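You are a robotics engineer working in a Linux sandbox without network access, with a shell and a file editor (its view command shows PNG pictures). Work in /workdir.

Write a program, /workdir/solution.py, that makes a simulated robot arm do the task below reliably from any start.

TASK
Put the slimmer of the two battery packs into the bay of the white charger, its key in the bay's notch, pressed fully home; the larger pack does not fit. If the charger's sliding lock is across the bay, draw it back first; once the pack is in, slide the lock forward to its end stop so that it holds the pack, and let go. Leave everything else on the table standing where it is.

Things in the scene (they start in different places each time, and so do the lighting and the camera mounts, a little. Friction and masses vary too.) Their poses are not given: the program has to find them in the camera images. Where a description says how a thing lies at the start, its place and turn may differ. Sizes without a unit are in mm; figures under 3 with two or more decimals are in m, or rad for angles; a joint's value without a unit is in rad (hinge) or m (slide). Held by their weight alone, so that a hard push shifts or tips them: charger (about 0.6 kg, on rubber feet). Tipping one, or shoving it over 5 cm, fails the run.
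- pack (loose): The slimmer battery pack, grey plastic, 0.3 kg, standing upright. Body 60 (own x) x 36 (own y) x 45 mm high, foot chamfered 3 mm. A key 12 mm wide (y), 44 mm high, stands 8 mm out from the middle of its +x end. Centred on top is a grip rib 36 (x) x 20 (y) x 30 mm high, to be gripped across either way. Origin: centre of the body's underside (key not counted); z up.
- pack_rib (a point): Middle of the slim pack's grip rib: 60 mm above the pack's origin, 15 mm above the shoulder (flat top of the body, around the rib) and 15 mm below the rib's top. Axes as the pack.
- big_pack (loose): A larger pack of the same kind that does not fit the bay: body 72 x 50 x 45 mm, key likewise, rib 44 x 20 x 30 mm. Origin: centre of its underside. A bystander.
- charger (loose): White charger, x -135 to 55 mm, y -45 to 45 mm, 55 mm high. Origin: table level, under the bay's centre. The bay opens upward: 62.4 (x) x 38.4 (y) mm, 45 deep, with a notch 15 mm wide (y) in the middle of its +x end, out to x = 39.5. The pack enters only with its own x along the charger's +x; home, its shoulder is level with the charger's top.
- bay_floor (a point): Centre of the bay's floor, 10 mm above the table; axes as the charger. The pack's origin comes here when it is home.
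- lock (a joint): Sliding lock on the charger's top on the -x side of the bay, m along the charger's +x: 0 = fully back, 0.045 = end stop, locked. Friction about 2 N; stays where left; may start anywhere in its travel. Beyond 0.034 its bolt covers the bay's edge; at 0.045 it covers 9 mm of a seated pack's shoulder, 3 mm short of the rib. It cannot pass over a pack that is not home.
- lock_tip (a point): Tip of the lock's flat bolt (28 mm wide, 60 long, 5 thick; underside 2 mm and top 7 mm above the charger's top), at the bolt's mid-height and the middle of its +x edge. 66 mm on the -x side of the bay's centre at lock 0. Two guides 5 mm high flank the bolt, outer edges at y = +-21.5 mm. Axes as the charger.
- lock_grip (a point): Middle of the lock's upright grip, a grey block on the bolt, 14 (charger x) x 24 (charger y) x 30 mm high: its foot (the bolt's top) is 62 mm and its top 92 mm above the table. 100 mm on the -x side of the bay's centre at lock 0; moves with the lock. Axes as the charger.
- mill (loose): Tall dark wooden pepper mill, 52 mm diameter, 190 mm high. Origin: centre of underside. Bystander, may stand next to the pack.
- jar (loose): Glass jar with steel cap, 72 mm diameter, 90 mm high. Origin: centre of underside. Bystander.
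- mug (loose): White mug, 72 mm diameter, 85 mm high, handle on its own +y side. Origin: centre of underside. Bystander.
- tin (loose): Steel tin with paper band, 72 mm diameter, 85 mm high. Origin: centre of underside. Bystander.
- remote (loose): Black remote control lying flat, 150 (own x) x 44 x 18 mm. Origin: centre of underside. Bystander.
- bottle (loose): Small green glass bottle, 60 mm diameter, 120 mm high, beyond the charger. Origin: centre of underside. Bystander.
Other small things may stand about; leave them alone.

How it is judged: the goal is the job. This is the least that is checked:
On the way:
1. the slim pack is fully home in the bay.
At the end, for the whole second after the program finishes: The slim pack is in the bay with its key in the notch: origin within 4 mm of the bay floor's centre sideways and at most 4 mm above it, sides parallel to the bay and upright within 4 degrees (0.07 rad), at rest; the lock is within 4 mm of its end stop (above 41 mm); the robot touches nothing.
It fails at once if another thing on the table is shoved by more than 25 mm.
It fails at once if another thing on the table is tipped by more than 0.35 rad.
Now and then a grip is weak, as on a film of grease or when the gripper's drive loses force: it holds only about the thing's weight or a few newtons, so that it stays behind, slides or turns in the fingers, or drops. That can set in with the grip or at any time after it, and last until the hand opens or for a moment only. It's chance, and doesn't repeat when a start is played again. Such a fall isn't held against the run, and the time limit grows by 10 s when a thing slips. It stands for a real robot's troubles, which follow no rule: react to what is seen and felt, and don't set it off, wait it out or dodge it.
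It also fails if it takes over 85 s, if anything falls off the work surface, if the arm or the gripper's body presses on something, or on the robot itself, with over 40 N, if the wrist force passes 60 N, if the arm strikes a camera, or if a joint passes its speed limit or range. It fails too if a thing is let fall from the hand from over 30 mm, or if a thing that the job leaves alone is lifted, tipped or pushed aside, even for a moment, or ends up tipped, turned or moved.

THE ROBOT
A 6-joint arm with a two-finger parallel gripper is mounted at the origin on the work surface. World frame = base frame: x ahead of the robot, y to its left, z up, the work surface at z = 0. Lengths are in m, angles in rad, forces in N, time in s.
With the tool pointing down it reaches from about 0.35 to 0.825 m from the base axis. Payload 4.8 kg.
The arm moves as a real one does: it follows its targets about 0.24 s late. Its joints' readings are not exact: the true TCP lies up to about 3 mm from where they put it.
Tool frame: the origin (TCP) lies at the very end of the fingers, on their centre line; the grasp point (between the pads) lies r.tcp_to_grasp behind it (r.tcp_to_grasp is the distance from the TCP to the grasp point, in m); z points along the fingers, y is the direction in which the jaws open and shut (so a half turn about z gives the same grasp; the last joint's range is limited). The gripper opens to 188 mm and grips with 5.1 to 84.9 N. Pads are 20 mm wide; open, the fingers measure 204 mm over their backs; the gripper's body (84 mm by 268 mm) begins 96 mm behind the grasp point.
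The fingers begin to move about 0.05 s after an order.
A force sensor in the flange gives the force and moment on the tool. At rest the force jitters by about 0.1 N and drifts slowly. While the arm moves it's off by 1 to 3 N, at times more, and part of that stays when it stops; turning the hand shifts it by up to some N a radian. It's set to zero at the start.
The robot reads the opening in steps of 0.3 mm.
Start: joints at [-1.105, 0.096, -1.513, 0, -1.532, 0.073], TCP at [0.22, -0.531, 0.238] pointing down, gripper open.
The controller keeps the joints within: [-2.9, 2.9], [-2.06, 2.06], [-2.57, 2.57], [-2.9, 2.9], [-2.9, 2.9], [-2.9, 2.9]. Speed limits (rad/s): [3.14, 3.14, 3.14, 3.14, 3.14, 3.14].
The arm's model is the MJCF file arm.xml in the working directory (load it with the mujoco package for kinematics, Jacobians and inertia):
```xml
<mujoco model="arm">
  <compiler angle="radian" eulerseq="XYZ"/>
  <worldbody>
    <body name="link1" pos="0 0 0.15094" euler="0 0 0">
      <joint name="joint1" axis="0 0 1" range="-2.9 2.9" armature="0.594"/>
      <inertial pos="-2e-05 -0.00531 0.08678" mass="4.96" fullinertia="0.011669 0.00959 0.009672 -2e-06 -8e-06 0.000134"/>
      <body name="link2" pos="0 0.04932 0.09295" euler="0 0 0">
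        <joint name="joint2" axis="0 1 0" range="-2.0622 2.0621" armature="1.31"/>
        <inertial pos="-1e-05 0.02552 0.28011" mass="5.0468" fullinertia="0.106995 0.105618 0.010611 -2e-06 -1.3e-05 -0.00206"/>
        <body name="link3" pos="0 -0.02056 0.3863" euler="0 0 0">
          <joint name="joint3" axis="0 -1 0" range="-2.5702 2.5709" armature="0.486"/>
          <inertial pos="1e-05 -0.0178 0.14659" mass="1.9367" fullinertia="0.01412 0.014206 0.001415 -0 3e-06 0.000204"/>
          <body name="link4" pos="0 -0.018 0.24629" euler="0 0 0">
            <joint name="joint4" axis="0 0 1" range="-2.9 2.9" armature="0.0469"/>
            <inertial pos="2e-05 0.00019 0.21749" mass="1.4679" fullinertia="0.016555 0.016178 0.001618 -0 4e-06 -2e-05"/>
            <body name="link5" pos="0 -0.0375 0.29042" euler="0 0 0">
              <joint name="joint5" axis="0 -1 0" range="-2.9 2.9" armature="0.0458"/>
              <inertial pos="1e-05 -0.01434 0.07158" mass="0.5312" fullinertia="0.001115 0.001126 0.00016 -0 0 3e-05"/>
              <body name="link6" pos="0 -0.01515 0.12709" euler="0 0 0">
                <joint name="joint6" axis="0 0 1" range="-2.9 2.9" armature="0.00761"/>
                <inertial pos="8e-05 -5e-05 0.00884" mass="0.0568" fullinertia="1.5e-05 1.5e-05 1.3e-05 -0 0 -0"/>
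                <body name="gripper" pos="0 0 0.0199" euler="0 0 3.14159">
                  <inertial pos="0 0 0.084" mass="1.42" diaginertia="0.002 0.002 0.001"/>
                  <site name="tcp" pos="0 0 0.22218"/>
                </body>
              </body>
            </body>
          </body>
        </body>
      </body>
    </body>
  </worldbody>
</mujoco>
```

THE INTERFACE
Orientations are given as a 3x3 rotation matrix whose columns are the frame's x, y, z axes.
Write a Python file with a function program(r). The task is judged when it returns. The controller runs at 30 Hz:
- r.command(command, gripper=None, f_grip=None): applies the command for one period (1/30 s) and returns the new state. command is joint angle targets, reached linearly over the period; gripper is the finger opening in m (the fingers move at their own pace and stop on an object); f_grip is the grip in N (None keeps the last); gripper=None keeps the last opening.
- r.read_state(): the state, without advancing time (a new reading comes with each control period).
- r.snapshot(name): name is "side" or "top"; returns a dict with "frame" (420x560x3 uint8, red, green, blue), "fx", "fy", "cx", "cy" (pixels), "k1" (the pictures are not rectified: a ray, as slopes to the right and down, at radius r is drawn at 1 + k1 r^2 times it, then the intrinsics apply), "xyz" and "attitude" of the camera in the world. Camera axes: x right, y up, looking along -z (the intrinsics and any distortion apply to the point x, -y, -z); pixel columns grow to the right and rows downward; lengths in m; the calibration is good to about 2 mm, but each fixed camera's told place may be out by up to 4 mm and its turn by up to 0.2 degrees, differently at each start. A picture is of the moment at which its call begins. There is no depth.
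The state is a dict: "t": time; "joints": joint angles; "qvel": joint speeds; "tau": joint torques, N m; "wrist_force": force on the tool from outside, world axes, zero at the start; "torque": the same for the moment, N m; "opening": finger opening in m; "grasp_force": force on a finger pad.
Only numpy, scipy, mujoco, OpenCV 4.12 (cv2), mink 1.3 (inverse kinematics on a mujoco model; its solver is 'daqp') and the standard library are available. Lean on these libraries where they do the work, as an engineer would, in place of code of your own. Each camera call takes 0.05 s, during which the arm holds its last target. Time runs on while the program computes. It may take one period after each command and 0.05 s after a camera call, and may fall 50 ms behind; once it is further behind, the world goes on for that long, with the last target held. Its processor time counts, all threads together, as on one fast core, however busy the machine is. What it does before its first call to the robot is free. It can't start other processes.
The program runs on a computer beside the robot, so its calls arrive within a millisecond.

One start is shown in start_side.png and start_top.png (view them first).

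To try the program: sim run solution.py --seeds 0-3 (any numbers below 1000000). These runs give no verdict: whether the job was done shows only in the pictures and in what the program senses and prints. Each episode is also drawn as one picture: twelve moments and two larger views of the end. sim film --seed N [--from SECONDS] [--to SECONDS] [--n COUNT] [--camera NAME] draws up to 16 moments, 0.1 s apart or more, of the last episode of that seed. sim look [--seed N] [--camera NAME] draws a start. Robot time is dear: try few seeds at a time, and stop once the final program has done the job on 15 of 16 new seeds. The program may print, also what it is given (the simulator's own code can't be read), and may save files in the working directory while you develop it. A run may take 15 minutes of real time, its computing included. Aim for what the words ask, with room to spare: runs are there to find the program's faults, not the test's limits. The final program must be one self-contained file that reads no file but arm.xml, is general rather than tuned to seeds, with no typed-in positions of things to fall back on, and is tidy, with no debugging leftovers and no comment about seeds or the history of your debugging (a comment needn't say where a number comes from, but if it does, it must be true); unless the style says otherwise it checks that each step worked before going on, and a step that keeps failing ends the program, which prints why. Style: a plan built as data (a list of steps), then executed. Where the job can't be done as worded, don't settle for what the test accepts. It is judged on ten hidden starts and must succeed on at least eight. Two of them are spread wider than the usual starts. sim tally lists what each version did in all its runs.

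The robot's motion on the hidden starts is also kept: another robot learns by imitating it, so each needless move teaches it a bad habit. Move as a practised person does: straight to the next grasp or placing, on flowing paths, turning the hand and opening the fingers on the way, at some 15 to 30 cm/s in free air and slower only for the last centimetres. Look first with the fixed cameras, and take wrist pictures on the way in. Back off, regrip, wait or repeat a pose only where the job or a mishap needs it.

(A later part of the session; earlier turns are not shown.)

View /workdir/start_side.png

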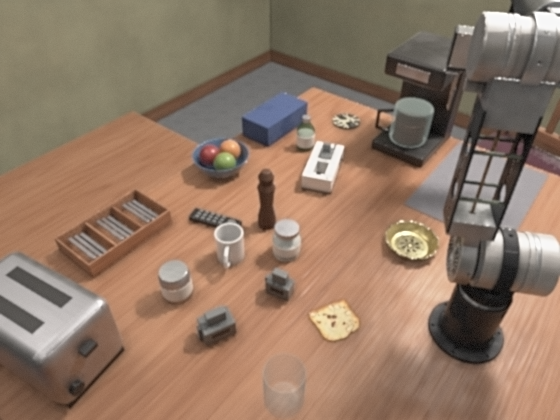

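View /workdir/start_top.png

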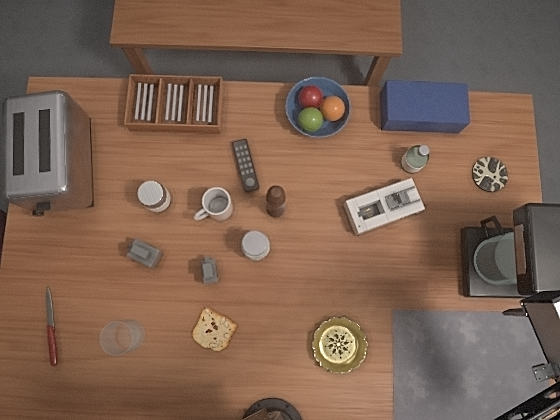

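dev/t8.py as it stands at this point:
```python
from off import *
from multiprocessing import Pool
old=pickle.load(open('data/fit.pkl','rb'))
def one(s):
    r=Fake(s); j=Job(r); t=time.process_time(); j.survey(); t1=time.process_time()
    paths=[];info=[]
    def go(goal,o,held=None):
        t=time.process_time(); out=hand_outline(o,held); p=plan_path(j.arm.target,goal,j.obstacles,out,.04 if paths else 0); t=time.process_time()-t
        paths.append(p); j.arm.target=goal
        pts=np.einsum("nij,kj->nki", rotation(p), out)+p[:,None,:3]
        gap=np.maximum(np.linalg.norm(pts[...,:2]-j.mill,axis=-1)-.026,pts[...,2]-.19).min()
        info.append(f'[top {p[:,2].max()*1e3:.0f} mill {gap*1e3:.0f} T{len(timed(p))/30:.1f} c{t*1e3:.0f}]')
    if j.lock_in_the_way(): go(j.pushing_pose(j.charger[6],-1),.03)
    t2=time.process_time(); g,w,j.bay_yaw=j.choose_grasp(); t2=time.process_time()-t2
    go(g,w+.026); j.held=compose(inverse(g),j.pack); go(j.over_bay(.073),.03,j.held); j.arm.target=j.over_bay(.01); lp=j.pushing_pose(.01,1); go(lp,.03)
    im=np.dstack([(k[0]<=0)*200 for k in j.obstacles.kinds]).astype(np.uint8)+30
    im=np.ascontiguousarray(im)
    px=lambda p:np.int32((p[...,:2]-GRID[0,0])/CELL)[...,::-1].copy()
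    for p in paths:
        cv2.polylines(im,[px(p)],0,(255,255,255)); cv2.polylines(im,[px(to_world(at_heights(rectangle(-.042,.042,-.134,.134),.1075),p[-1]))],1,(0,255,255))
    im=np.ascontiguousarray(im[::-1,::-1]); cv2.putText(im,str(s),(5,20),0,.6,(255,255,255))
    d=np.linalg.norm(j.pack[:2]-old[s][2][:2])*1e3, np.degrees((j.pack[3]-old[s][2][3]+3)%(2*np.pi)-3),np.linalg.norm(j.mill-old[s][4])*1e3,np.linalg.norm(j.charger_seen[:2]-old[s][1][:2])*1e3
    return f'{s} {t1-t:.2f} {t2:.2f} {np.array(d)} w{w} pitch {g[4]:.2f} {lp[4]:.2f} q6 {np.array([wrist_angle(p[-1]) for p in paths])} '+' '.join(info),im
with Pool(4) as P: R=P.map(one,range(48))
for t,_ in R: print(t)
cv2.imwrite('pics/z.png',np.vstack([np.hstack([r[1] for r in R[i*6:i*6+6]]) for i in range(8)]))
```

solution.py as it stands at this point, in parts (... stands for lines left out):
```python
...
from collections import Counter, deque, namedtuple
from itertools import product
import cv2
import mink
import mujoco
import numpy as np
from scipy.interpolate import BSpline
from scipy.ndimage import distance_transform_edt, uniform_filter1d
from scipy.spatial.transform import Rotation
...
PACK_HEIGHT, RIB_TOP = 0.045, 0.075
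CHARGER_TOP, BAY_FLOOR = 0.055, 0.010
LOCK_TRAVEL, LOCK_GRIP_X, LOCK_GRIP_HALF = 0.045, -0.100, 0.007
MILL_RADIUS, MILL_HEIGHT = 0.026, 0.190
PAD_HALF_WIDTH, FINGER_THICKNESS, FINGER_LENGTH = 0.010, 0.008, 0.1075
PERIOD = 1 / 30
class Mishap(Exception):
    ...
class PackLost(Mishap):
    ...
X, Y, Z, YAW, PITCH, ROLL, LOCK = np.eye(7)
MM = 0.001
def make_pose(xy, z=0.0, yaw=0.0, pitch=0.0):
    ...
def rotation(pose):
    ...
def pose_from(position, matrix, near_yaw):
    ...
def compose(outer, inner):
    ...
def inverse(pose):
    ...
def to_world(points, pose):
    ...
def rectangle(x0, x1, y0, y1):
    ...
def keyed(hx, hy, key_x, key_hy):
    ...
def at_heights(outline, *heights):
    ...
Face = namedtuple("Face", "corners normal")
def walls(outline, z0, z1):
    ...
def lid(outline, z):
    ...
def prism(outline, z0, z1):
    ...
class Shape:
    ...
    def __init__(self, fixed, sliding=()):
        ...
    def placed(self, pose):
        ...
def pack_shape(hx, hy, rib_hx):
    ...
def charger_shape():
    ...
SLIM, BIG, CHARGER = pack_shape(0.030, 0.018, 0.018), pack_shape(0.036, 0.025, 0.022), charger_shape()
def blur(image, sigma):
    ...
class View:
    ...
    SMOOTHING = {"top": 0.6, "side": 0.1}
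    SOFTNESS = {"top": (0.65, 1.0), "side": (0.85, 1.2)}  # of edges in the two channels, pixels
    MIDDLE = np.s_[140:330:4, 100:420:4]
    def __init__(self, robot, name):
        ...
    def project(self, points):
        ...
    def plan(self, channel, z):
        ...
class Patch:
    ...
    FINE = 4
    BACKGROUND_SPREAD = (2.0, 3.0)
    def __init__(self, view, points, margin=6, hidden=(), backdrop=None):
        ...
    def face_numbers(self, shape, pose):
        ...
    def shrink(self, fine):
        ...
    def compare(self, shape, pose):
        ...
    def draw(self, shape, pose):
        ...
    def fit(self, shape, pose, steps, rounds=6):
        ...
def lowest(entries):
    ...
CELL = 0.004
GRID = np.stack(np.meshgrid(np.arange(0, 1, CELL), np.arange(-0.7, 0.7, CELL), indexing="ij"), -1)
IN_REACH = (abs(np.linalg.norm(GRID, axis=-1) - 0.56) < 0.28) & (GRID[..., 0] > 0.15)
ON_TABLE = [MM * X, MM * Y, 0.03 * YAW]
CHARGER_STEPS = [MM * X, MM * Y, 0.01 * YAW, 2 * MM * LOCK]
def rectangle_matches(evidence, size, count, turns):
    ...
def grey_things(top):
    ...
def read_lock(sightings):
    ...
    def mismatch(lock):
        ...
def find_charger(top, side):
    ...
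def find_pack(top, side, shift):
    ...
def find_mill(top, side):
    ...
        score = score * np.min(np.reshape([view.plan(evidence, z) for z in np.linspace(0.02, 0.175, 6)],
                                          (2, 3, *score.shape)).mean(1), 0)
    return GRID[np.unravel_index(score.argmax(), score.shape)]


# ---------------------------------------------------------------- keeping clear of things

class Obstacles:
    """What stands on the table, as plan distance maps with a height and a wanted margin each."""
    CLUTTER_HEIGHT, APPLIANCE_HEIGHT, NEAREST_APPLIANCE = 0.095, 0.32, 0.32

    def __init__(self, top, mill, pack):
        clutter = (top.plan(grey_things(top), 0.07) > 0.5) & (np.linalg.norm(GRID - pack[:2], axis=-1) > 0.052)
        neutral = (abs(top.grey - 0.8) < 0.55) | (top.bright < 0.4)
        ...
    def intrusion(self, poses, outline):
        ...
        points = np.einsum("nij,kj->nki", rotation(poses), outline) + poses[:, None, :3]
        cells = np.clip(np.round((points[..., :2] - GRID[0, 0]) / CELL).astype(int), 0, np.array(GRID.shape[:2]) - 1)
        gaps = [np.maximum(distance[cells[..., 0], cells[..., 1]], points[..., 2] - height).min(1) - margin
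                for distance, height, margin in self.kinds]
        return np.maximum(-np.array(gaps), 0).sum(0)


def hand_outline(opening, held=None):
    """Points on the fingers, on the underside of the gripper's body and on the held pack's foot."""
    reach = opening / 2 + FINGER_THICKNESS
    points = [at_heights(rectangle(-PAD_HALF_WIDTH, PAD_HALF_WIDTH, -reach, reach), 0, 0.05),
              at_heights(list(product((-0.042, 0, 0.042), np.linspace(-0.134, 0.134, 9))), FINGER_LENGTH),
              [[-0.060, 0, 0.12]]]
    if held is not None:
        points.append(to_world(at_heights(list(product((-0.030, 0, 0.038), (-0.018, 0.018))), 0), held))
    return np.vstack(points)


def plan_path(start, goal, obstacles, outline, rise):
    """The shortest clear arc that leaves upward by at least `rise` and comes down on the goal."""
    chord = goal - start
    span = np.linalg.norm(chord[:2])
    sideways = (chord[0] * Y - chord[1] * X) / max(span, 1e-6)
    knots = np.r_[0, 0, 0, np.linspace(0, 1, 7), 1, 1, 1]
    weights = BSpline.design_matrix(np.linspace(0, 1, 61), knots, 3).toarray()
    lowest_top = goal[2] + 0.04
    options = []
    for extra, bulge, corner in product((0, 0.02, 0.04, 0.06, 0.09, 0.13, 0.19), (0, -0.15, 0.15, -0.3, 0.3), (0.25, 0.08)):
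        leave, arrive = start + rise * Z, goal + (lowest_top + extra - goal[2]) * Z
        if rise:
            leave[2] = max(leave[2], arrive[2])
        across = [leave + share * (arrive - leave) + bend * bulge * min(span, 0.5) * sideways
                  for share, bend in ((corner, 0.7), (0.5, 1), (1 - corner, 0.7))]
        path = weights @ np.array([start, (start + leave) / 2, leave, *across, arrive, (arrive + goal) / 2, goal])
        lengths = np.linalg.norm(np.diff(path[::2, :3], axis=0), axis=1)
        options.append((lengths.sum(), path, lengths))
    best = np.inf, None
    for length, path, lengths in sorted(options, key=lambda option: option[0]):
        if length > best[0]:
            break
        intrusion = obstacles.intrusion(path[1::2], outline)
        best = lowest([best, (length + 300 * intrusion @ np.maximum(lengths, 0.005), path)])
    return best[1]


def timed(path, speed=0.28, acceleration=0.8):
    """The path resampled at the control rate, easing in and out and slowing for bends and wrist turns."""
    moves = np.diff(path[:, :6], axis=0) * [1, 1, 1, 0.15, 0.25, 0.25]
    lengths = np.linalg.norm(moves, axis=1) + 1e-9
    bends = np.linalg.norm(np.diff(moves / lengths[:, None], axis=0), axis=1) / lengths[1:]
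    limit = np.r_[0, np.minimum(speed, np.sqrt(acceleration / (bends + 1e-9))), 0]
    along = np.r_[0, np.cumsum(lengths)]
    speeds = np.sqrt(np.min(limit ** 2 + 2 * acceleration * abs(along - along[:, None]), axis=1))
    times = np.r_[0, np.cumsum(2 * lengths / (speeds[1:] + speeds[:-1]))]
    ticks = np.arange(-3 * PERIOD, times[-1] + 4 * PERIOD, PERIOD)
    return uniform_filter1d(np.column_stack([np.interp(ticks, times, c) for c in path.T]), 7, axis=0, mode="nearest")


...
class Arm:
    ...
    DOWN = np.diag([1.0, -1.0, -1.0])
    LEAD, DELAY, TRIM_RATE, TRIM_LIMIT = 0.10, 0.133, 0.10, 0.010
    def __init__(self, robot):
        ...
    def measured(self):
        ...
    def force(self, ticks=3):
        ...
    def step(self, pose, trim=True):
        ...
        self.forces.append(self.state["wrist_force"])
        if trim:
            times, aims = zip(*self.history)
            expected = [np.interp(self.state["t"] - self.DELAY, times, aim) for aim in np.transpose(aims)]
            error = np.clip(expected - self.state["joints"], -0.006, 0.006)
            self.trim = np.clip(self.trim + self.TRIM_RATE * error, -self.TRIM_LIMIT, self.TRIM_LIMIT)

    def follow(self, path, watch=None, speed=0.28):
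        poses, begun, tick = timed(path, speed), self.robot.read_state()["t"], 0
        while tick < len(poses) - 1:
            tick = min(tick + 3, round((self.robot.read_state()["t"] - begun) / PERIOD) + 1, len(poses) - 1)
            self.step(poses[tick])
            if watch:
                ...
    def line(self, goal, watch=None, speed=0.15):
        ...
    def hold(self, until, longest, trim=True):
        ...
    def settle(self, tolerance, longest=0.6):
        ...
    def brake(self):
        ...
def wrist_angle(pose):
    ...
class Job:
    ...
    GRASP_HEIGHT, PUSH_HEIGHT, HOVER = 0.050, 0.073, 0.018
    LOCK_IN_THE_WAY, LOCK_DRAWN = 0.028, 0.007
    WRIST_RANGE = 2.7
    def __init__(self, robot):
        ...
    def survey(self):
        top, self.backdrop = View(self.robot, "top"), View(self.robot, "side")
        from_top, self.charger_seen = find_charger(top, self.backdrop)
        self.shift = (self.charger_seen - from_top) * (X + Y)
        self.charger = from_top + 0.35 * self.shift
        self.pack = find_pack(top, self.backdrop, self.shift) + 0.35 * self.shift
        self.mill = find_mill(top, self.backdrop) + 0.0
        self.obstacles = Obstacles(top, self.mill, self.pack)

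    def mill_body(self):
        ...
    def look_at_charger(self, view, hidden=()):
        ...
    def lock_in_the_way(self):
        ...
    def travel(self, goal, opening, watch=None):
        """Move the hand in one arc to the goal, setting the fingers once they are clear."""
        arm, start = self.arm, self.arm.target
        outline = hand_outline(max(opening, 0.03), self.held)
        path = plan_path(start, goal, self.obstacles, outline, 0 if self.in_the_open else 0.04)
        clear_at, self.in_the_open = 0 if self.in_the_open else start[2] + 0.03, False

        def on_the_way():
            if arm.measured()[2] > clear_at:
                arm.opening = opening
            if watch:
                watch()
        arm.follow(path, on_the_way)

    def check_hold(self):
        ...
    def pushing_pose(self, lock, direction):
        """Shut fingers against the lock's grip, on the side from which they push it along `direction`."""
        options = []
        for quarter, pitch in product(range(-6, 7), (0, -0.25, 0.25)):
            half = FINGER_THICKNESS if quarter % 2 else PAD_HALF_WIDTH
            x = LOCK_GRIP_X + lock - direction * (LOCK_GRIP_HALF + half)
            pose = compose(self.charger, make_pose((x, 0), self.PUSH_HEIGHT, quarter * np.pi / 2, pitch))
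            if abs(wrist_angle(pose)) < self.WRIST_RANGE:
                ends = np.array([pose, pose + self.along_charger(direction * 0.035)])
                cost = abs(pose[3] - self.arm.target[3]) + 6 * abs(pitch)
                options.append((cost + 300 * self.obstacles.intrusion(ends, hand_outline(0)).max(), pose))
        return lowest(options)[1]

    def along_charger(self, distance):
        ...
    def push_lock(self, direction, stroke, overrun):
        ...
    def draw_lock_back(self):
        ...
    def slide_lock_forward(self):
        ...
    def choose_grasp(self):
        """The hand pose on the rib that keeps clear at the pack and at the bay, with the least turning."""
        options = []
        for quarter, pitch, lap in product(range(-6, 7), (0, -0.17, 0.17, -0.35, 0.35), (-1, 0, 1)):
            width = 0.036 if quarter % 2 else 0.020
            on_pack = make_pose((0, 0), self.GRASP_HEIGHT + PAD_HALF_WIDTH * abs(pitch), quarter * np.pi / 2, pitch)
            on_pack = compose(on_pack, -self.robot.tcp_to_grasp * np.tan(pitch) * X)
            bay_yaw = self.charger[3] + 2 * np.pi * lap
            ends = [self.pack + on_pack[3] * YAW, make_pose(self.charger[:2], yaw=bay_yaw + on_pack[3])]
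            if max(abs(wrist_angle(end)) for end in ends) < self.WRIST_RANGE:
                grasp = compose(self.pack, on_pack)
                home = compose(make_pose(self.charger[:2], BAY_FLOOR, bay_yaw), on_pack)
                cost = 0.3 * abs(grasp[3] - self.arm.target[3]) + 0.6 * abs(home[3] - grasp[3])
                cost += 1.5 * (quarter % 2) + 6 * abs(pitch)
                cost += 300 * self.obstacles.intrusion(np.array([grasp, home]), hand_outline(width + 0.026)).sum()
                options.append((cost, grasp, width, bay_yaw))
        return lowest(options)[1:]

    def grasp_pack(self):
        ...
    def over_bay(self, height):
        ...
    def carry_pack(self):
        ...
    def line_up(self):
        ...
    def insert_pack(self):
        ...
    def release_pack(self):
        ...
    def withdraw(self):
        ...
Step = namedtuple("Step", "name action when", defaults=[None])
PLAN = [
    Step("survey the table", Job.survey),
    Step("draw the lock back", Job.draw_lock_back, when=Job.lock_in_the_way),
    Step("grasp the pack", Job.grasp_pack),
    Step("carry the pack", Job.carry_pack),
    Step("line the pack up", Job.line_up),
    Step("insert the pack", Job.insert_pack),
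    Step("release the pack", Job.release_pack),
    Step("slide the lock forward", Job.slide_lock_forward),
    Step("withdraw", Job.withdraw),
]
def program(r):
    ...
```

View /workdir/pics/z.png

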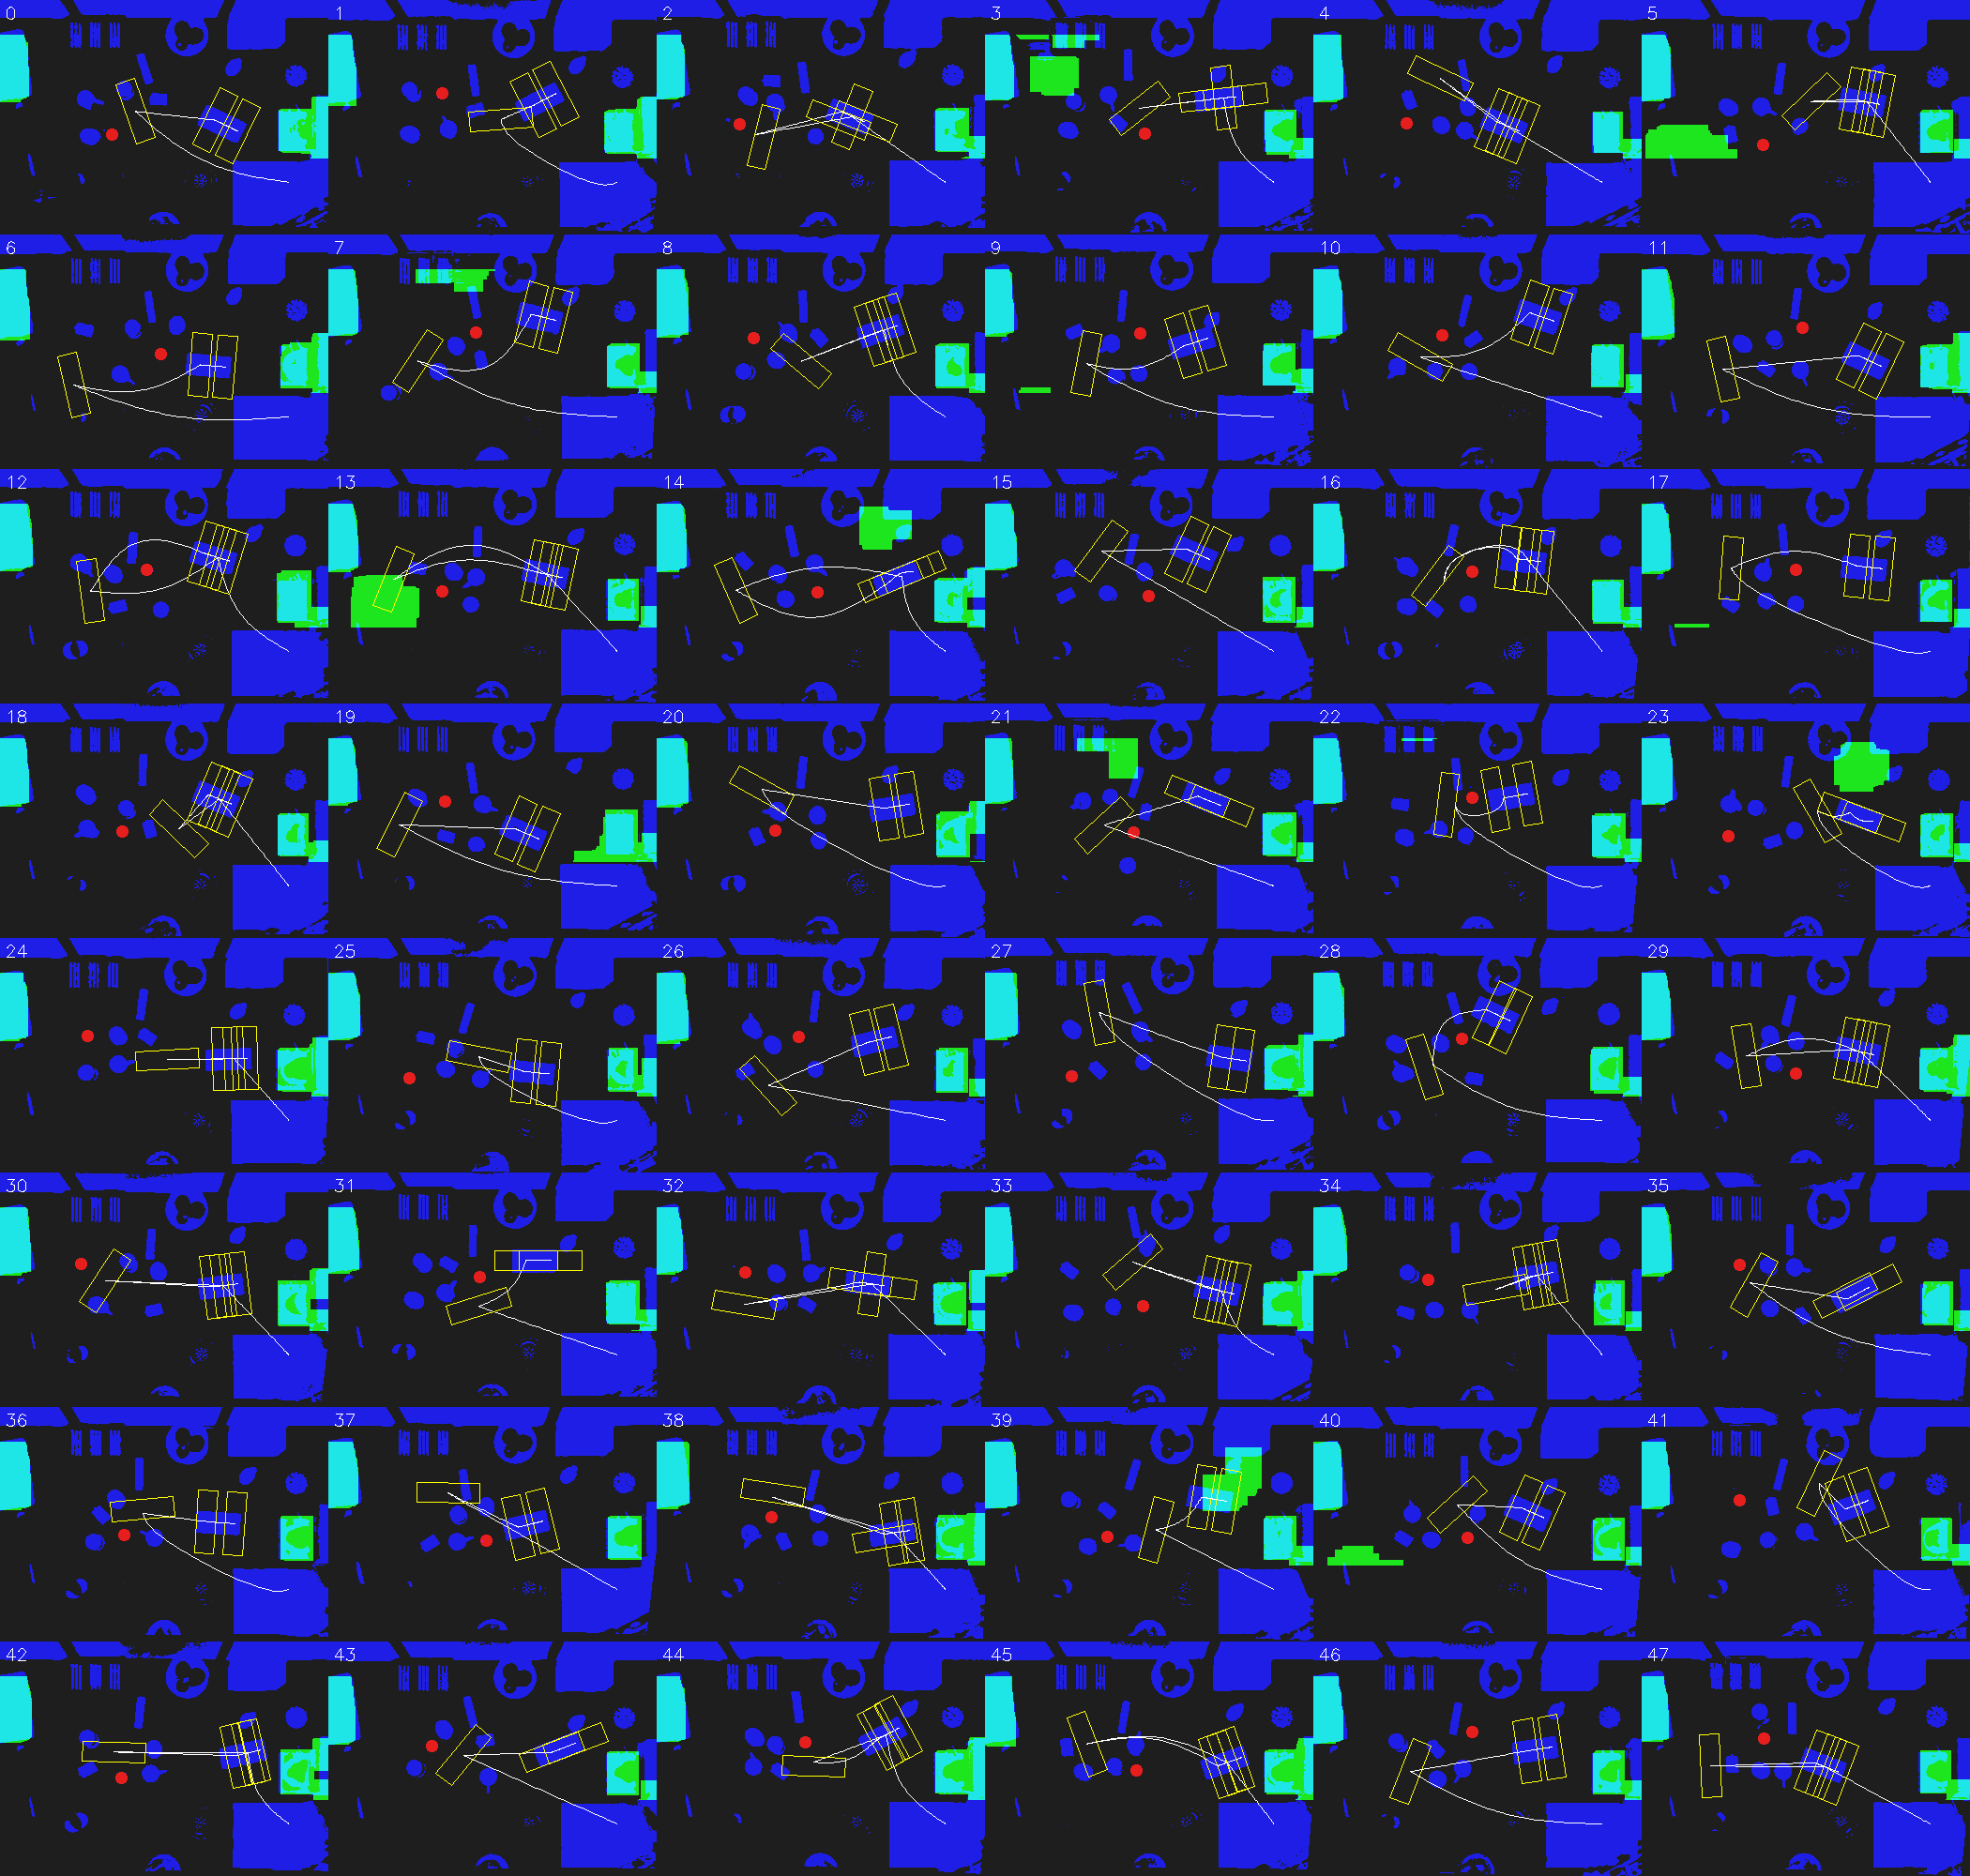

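```bash
cd /workdir; python - <<'E'
s=open('solution.py').read()
a=s.index('class Obstacles'); b=s.index('def hand_outline')
s=s[:a]+'''def distance_to_rectangle(pose, x0, x1, half_width):
    local = (GRID - pose[:2]) @ rotation(pose)[:2, :2]
    return np.maximum(abs(local[..., 0] - (x0 + x1) / 2) - (x1 - x0) / 2, abs(local[..., 1]) - half_width)


class Obstacles:
    """What stands on the table: for each kind a plan of distances, a height and a wanted margin."""
    CLUTTER_HEIGHT, APPLIANCE_HEIGHT = 0.095, 0.36
    INNER_REACH, OUTER_REACH = 0.35, 0.80

    def __init__(self, top, mill, pack, charger):
        grey, to_charger = grey_things(top), distance_to_rectangle(charger, -0.135, 0.055, 0.045)
        clutter = (top.plan(grey, 0.07) > 0.5) & (np.linalg.norm(GRID - pack[:2], axis=-1) > 0.052) & (to_charger > 0.02)
        steel_or_black = np.uint8(((grey > 0.5) & (top.grey < 1.35)) | (top.bright < 0.4))
        bulky = top.plan(cv2.morphologyEx(steel_or_black, cv2.MORPH_CLOSE, np.ones((7, 7))), 0.04) > 0.5
        bulky = cv2.morphologyEx(np.uint8(bulky & (to_charger > 0.02)), cv2.MORPH_OPEN, np.ones((31, 31))) > 0
        bulky &= (GRID[..., 0] > self.INNER_REACH - 0.02) & (GRID[..., 0] < self.OUTER_REACH)
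        self.kinds = {"clutter": (distance_transform_edt(~clutter) * CELL, self.CLUTTER_HEIGHT, 0.025),
                      "appliances": (distance_transform_edt(~bulky) * CELL, self.APPLIANCE_HEIGHT, 0.030),
                      "mill": (np.linalg.norm(GRID - mill, axis=-1) - MILL_RADIUS, MILL_HEIGHT, 0.035)}
        self.place_charger(charger)

    def place_charger(self, pose):
        grip = LOCK_GRIP_X + pose[6]
        self.kinds["charger"] = distance_to_rectangle(pose, -0.135, 0.055, 0.045), 0.058, 0.015
        self.kinds["lock"] = distance_to_rectangle(pose, grip - LOCK_GRIP_HALF, grip + LOCK_GRIP_HALF, 0.025), 0.092, 0.015

    def crowding(self, poses, outline):
        """For each pose of the hand, the squared centimetres by which it comes inside the margins."""
        points = np.einsum("nij,kj->nki", rotation(poses), outline) + poses[:, None, :3]
        cells = np.clip(np.round((points[..., :2] - GRID[0, 0]) / CELL).astype(int), 0, np.array(GRID.shape[:2]) - 1)
        gaps = [np.maximum(distance[cells[..., 0], cells[..., 1]], points[..., 2] - height).min(1) - margin
                for distance, height, margin in self.kinds.values()]
        radius = np.linalg.norm(poses[:, :2], axis=1)
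        gaps += [radius - self.INNER_REACH, self.OUTER_REACH - radius]
        return ((np.minimum(gaps, 0) / 0.01) ** 2).sum(0)


'''+s[b:]
s=s.replace('''        intrusion = obstacles.intrusion(path[1::2], outline)
        best = lowest([best, (length + 300 * intrusion @ np.maximum(lengths, 0.005), path)])''','''        crowding = obstacles.crowding(path[1::2], outline) @ np.maximum(lengths, 0.005)
        best = lowest([best, (length + 2 * crowding, path)])''')
s=s.replace("(0, -0.15, 0.15, -0.3, 0.3)","(0, -0.08, 0.08, -0.17, 0.17, -0.3, 0.3)")
s=s.replace("300 * self.obstacles.intrusion(ends","0.8 * self.obstacles.crowding(ends").replace("300 * self.obstacles.intrusion(np","1.5 * self.obstacles.crowding(np")
s=s.replace("Obstacles(top, self.mill, self.pack)","Obstacles(top, self.mill, self.pack, self.charger)").replace(" + 0.0\n","\n")
s=s.replace("        outline = hand_outline(max(opening","        self.obstacles.place_charger(self.charger)\n        outline = hand_outline(max(opening")
s=s.replace("speed=0.28","speed=0.30").replace("acceleration=0.8","acceleration=0.9")
open('solution.py','w').write(s)
s=open('dev/t8.py').read()
s=s.replace("for k in j.obstacles.kinds]","for k in list(j.obstacles.kinds.values())[:3]]").replace("T{len","r{np.linalg.norm(p[:,:2],axis=1).min()*100:.0f} T{len").replace("{np.array(d)} ","")
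open('dev/t8.py','w').write(s)
E
OMP_NUM_THREADS=1 python dev/t8.py
```

View /workdir/pics/z.png

```text
0 0.62 0.02 w0.02 pitch 0.00 0.00 q6 [ 1.5 -1.5 -1.7] [top 236 mill 57 r39 T3.2 c5] [top 183 mill 57 r51 T2.9 c5] [top 113 mill 317 r53 T1.6 c8]
1 0.58 0.02 w0.02 pitch 0.00 0.00 q6 [-0.2  0.8  0.7] [top 236 mill 111 r38 T2.9 c23] [top 163 mill 111 r49 T2.0 c3] [top 113 mill 266 r58 T1.5 c14]
2 0.61 0.02 w0.036 pitch -0.35 0.00 q6 [ 1.7 -0.7  0.2  0. ] [top 236 mill 370 r49 T2.5 c18] [top 135 mill 39 r47 T3.2 c7] [top 188 mill 33 r48 T2.8 c6] [top 113 mill 257 r52 T1.5 c6]
3 0.56 0.02 w0.036 pitch 0.00 0.00 q6 [ 1.   2.6 -0.5 -0.7] [top 236 mill 282 r57 T2.3 c19] [top 130 mill 30 r54 T2.4 c7] [top 163 mill 35 r54 T2.8 c3] [top 113 mill 152 r63 T1.5 c10]
4 0.74 0.02 w0.02 pitch 0.00 0.00 q6 [1.7 0.7 1.8 1.6] [top 236 mill 326 r46 T2.4 c17] [top 130 mill 155 r48 T2.5 c12] [top 183 mill 154 r49 T2.5 c5] [top 113 mill 278 r48 T1.5 c4]
5 0.57 0.02 w0.02 pitch 0.00 0.00 q6 [ 1.3 -0.8  1.4  1.2] [top 236 mill 355 r56 T2.3 c16] [top 109 mill 116 r57 T2.4 c9] [top 163 mill 116 r57 T2.5 c3] [top 113 mill 305 r61 T1.5 c4]
6 0.58 0.02 w0.02 pitch 0.00 0.00 q6 [2.2 1.3 1.1] [top 236 mill 54 r37 T3.9 c8] [top 183 mill 41 r38 T3.1 c5] [top 113 mill 87 r47 T1.5 c7]
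7 0.60 0.02 w0.02 pitch 0.00 0.00 q6 [-0.4 -1.6 -1.7] [top 236 mill 57 r36 T4.0 c6] [top 183 mill 60 r56 T3.2 c10] [top 113 mill 139 r67 T1.6 c14]
8 0.57 0.02 w0.02 pitch 0.00 0.00 q6 [ 0.8  0.9 -2.3 -2.4] [top 236 mill 470 r56 T2.3 c17] [top 109 mill 57 r45 T2.3 c10] [top 163 mill 57 r46 T2.8 c4] [top 113 mill 420 r62 T1.5 c4]
9 0.60 0.02 w0.02 pitch 0.00 0.00 q6 [-0.8  1.   0.8] [top 236 mill 42 r36 T3.9 c6] [top 183 mill 51 r46 T3.2 c5] [top 113 mill 91 r54 T1.5 c9]
10 0.59 0.02 w0.02 pitch 0.00 0.00 q6 [ 1.   1.6 -0.1] [top 236 mill 55 r38 T3.6 c24] [top 183 mill 34 r48 T3.1 c7] [top 113 mill 263 r70 T1.9 c14]
11 0.63 0.02 w0.02 pitch 0.00 0.00 q6 [ 2.  -1.6 -1.8] [top 236 mill 68 r37 T3.8 c24] [top 183 mill 76 r46 T3.5 c5] [top 113 mill 196 r53 T1.5 c11]
12 0.59 0.02 w0.02 pitch 0.00 0.00 q6 [1.5 2.  1.6 1.4] [top 236 mill 182 r43 T2.9 c23] [top 130 mill 41 r47 T3.0 c14] [top 183 mill 82 r43 T3.2 c11] [top 113 mill 149 r66 T1.5 c4]
13 0.58 0.02 w0.02 pitch 0.00 0.00 q6 [ 1.4  2.6 -1.7 -1.9] [top 236 mill 353 r54 T2.3 c17] [top 130 mill 31 r57 T3.3 c14] [top 183 mill 36 r58 T3.8 c7] [top 113 mill 311 r59 T1.5 c4]
14 0.59 0.02 w0.02 pitch 0.00 0.00 q6 [0.6 0.2 0.7 0.6] [top 236 mill 277 r57 T2.0 c17] [top 130 mill 47 r58 T3.6 c13] [top 183 mill 40 r58 T3.6 c6] [top 113 mill 229 r60 T1.5 c4]
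15 0.60 0.02 w0.02 pitch 0.00 0.00 q6 [2.5 1.8 1.6] [top 236 mill 37 r49 T3.7 c6] [top 183 mill 88 r65 T2.5 c5] [top 113 mill 92 r67 T1.5 c7]
16 0.55 0.02 w0.02 pitch -0.35 0.00 q6 [1.4 2.5 1.4 1.3] [top 236 mill 121 r42 T2.9 c23] [top 135 mill 36 r46 T2.7 c17] [top 188 mill 27 r54 T2.7 c14] [top 113 mill 76 r64 T1.5 c4]
17 0.58 0.02 w0.02 pitch 0.00 0.00 q6 [2.1 1.3 1.2] [top 236 mill 42 r41 T3.9 c5] [top 183 mill 40 r63 T3.1 c6] [top 113 mill 174 r63 T1.5 c6]
18 0.62 0.02 w0.02 pitch 0.00 0.00 q6 [ 0.   0.6 -1.5 -1.6] [top 236 mill 286 r58 T2.4 c16] [top 109 mill 110 r47 T1.7 c7] [top 163 mill 107 r47 T2.3 c3] [top 113 mill 253 r64 T1.5 c4]
19 0.65 0.02 w0.02 pitch 0.00 0.00 q6 [-0.4  1.8  1.5] [top 236 mill 38 r36 T4.3 c25] [top 183 mill 46 r47 T3.5 c5] [top 113 mill 235 r47 T1.5 c6]
20 0.69 0.02 w0.02 pitch 0.00 0.00 q6 [0.9 1.  0.8] [top 236 mill 56 r44 T3.8 c6] [top 183 mill 58 r59 T3.0 c5] [top 113 mill 387 r62 T1.5 c6]
21 0.59 0.02 w0.02 pitch -0.35 0.00 q6 [1.2 1.6 1.5] [top 236 mill 28 r36 T3.6 c18] [top 188 mill 38 r52 T2.8 c5] [top 113 mill 139 r64 T1.5 c14]
22 0.56 0.02 w0.02 pitch 0.35 0.00 q6 [-1.3 -1.9 -2.1] [top 236 mill 34 r37 T3.7 c12] [top 168 mill 24 r52 T2.2 c24] [top 113 mill 29 r61 T1.5 c6]
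23 0.60 0.02 w0.02 pitch 0.00 0.00 q6 [2.5 1.6 1.4] [top 236 mill 228 r48 T2.8 c3] [top 163 mill 228 r54 T1.8 c3] [top 113 mill 404 r57 T1.5 c5]
24 0.56 0.02 w0.02 pitch 0.00 0.00 q6 [ 1.  -0.1  1.1  0.9] [top 236 mill 544 r55 T2.0 c19] [top 109 mill 187 r48 T2.2 c8] [top 163 mill 187 r48 T2.3 c3] [top 113 mill 495 r54 T1.5 c4]
25 0.58 0.02 w0.02 pitch 0.00 0.00 q6 [ 0.3 -1.8 -2. ] [top 236 mill 147 r46 T3.0 c4] [top 163 mill 147 r45 T2.3 c5] [top 113 mill 412 r45 T1.5 c14]
26 0.60 0.02 w0.02 pitch 0.00 0.00 q6 [1.4 1.  0.9] [top 236 mill 58 r35 T3.4 c4] [top 183 mill 86 r43 T2.8 c5] [top 113 mill 207 r59 T1.5 c5]
27 0.59 0.02 w0.02 pitch 0.00 0.00 q6 [ 1.7 -2.  -2.1] [top 236 mill 136 r43 T3.7 c5] [top 183 mill 141 r57 T3.5 c5] [top 113 mill 553 r58 T1.5 c5]
28 0.58 0.02 w0.02 pitch -0.35 0.00 q6 [ 1.7 -1.2 -1.3] [top 236 mill 39 r38 T3.4 c4] [top 188 mill 40 r50 T3.1 c14] [top 113 mill 18 r66 T1.5 c20]
29 0.61 0.02 w0.02 pitch 0.00 0.00 q6 [ 1.3  1.9 -1.7 -1.9] [top 236 mill 183 r53 T2.2 c18] [top 130 mill 47 r54 T2.8 c10] [top 183 mill 61 r54 T3.2 c5] [top 113 mill 133 r56 T1.5 c4]
30 0.59 0.02 w0.02 pitch 0.00 0.00 q6 [ 1.  -0.5  1.1  0.9] [top 236 mill 520 r54 T2.2 c18] [top 109 mill 54 r49 T3.0 c8] [top 183 mill 54 r52 T3.2 c5] [top 113 mill 479 r55 T1.5 c4]
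31 0.54 0.02 w0.036 pitch 0.00 0.00 q6 [-0.2 -0.2 -0.4] [top 236 mill 48 r35 T3.0 c23] [top 163 mill 41 r43 T2.2 c4] [top 113 mill 44 r64 T1.5 c17]
32 0.57 0.02 w0.036 pitch 0.00 0.00 q6 [ 1.3  0.8 -0.2 -0.3] [top 236 mill 455 r53 T2.3 c18] [top 130 mill 44 r48 T3.1 c7] [top 183 mill 65 r49 T2.9 c5] [top 113 mill 328 r56 T1.5 c8]
33 0.73 0.02 w0.02 pitch 0.00 0.00 q6 [ 1.2 -0.6  1.3  1.1] [top 236 mill 244 r55 T2.0 c19] [top 109 mill 37 r51 T2.8 c9] [top 163 mill 51 r51 T2.9 c4] [top 113 mill 192 r57 T1.5 c4]
34 0.56 0.02 w0.02 pitch 0.00 0.00 q6 [ 1.  -0.3  1.   0.9] [top 236 mill 378 r55 T2.3 c15] [top 109 mill 122 r51 T2.0 c11] [top 163 mill 122 r51 T2.1 c3] [top 113 mill 339 r59 T1.5 c4]
35 0.60 0.02 w0.036 pitch 0.35 0.00 q6 [ 2.5 -0.8 -1. ] [top 236 mill 37 r37 T3.7 c25] [top 188 mill 33 r46 T3.1 c6] [top 113 mill 309 r49 T1.5 c7]
36 0.54 0.02 w0.02 pitch 0.17 0.00 q6 [ 0.1 -1.9 -2. ] [top 236 mill 36 r48 T3.3 c5] [top 165 mill 38 r53 T2.4 c3] [top 113 mill 276 r55 T1.5 c9]
37 0.57 0.02 w0.02 pitch 0.00 0.00 q6 [ 0.3 -2.  -2.2] [top 236 mill 57 r46 T3.7 c9] [top 183 mill 56 r50 T2.7 c5] [top 113 mill 76 r50 T1.5 c14]
38 0.49 0.02 w0.036 pitch 0.35 0.00 q6 [0.8 0.5 2.4 2.3] [top 236 mill 434 r54 T1.9 c16] [top 135 mill 44 r53 T3.0 c6] [top 188 mill 42 r52 T3.4 c5] [top 113 mill 331 r53 T1.5 c4]
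39 0.53 0.02 w0.02 pitch 0.00 0.00 q6 [ 1.8 -1.8 -1.9] [top 236 mill 122 r37 T2.8 c22] [top 163 mill 122 r48 T2.9 c3] [top 113 mill 314 r66 T1.5 c11]
40 0.60 0.02 w0.02 pitch 0.00 0.00 q6 [-0.6  1.7  1.5] [top 236 mill 43 r46 T3.4 c6] [top 183 mill 71 r58 T3.0 c7] [top 113 mill 109 r60 T1.5 c14]
41 0.57 0.02 w0.02 pitch 0.00 0.00 q6 [-1.2  0.9  0.8] [top 236 mill 219 r53 T3.2 c3] [top 163 mill 203 r59 T2.4 c3] [top 113 mill 343 r59 T1.5 c8]
42 0.50 0.02 w0.02 pitch 0.00 0.00 q6 [ 0.7  0.4 -2.3 -2.4] [top 236 mill 463 r57 T2.0 c19] [top 130 mill 35 r53 T3.1 c11] [top 183 mill 37 r52 T3.2 c5] [top 113 mill 429 r60 T1.5 c4]
43 0.54 0.02 w0.036 pitch 0.00 0.00 q6 [ 2.5 -0.8 -0.9] [top 236 mill 60 r38 T3.3 c5] [top 183 mill 60 r52 T3.0 c5] [top 113 mill 346 r59 T1.5 c14]
44 0.56 0.02 w0.02 pitch -0.17 0.00 q6 [ 0.6  0.1 -2.5 -2.6] [top 236 mill 248 r57 T2.3 c16] [top 132 mill 31 r49 T2.4 c13] [top 165 mill 23 r49 T2.6 c17] [top 113 mill 221 r63 T1.5 c4]
45 0.59 0.02 w0.02 pitch 0.00 0.00 q6 [ 0.6  1.7 -2.5 -2.6] [top 236 mill 301 r53 T2.0 c17] [top 130 mill 45 r56 T3.1 c12] [top 183 mill 53 r54 T3.6 c5] [top 113 mill 264 r55 T1.5 c4]
46 0.54 0.02 w0.02 pitch 0.00 0.00 q6 [2.5 1.  0.9] [top 236 mill 69 r35 T3.7 c5] [top 183 mill 66 r49 T2.9 c5] [top 113 mill 150 r57 T1.5 c4]
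47 0.60 0.02 w0.02 pitch 0.00 0.00 q6 [1.8 2.2 1.9 1.6] [top 236 mill 201 r45 T2.5 c15] [top 130 mill 47 r47 T2.7 c12] [top 183 mill 56 r48 T2.7 c5] [top 113 mill 151 r46 T1.5 c4]
```

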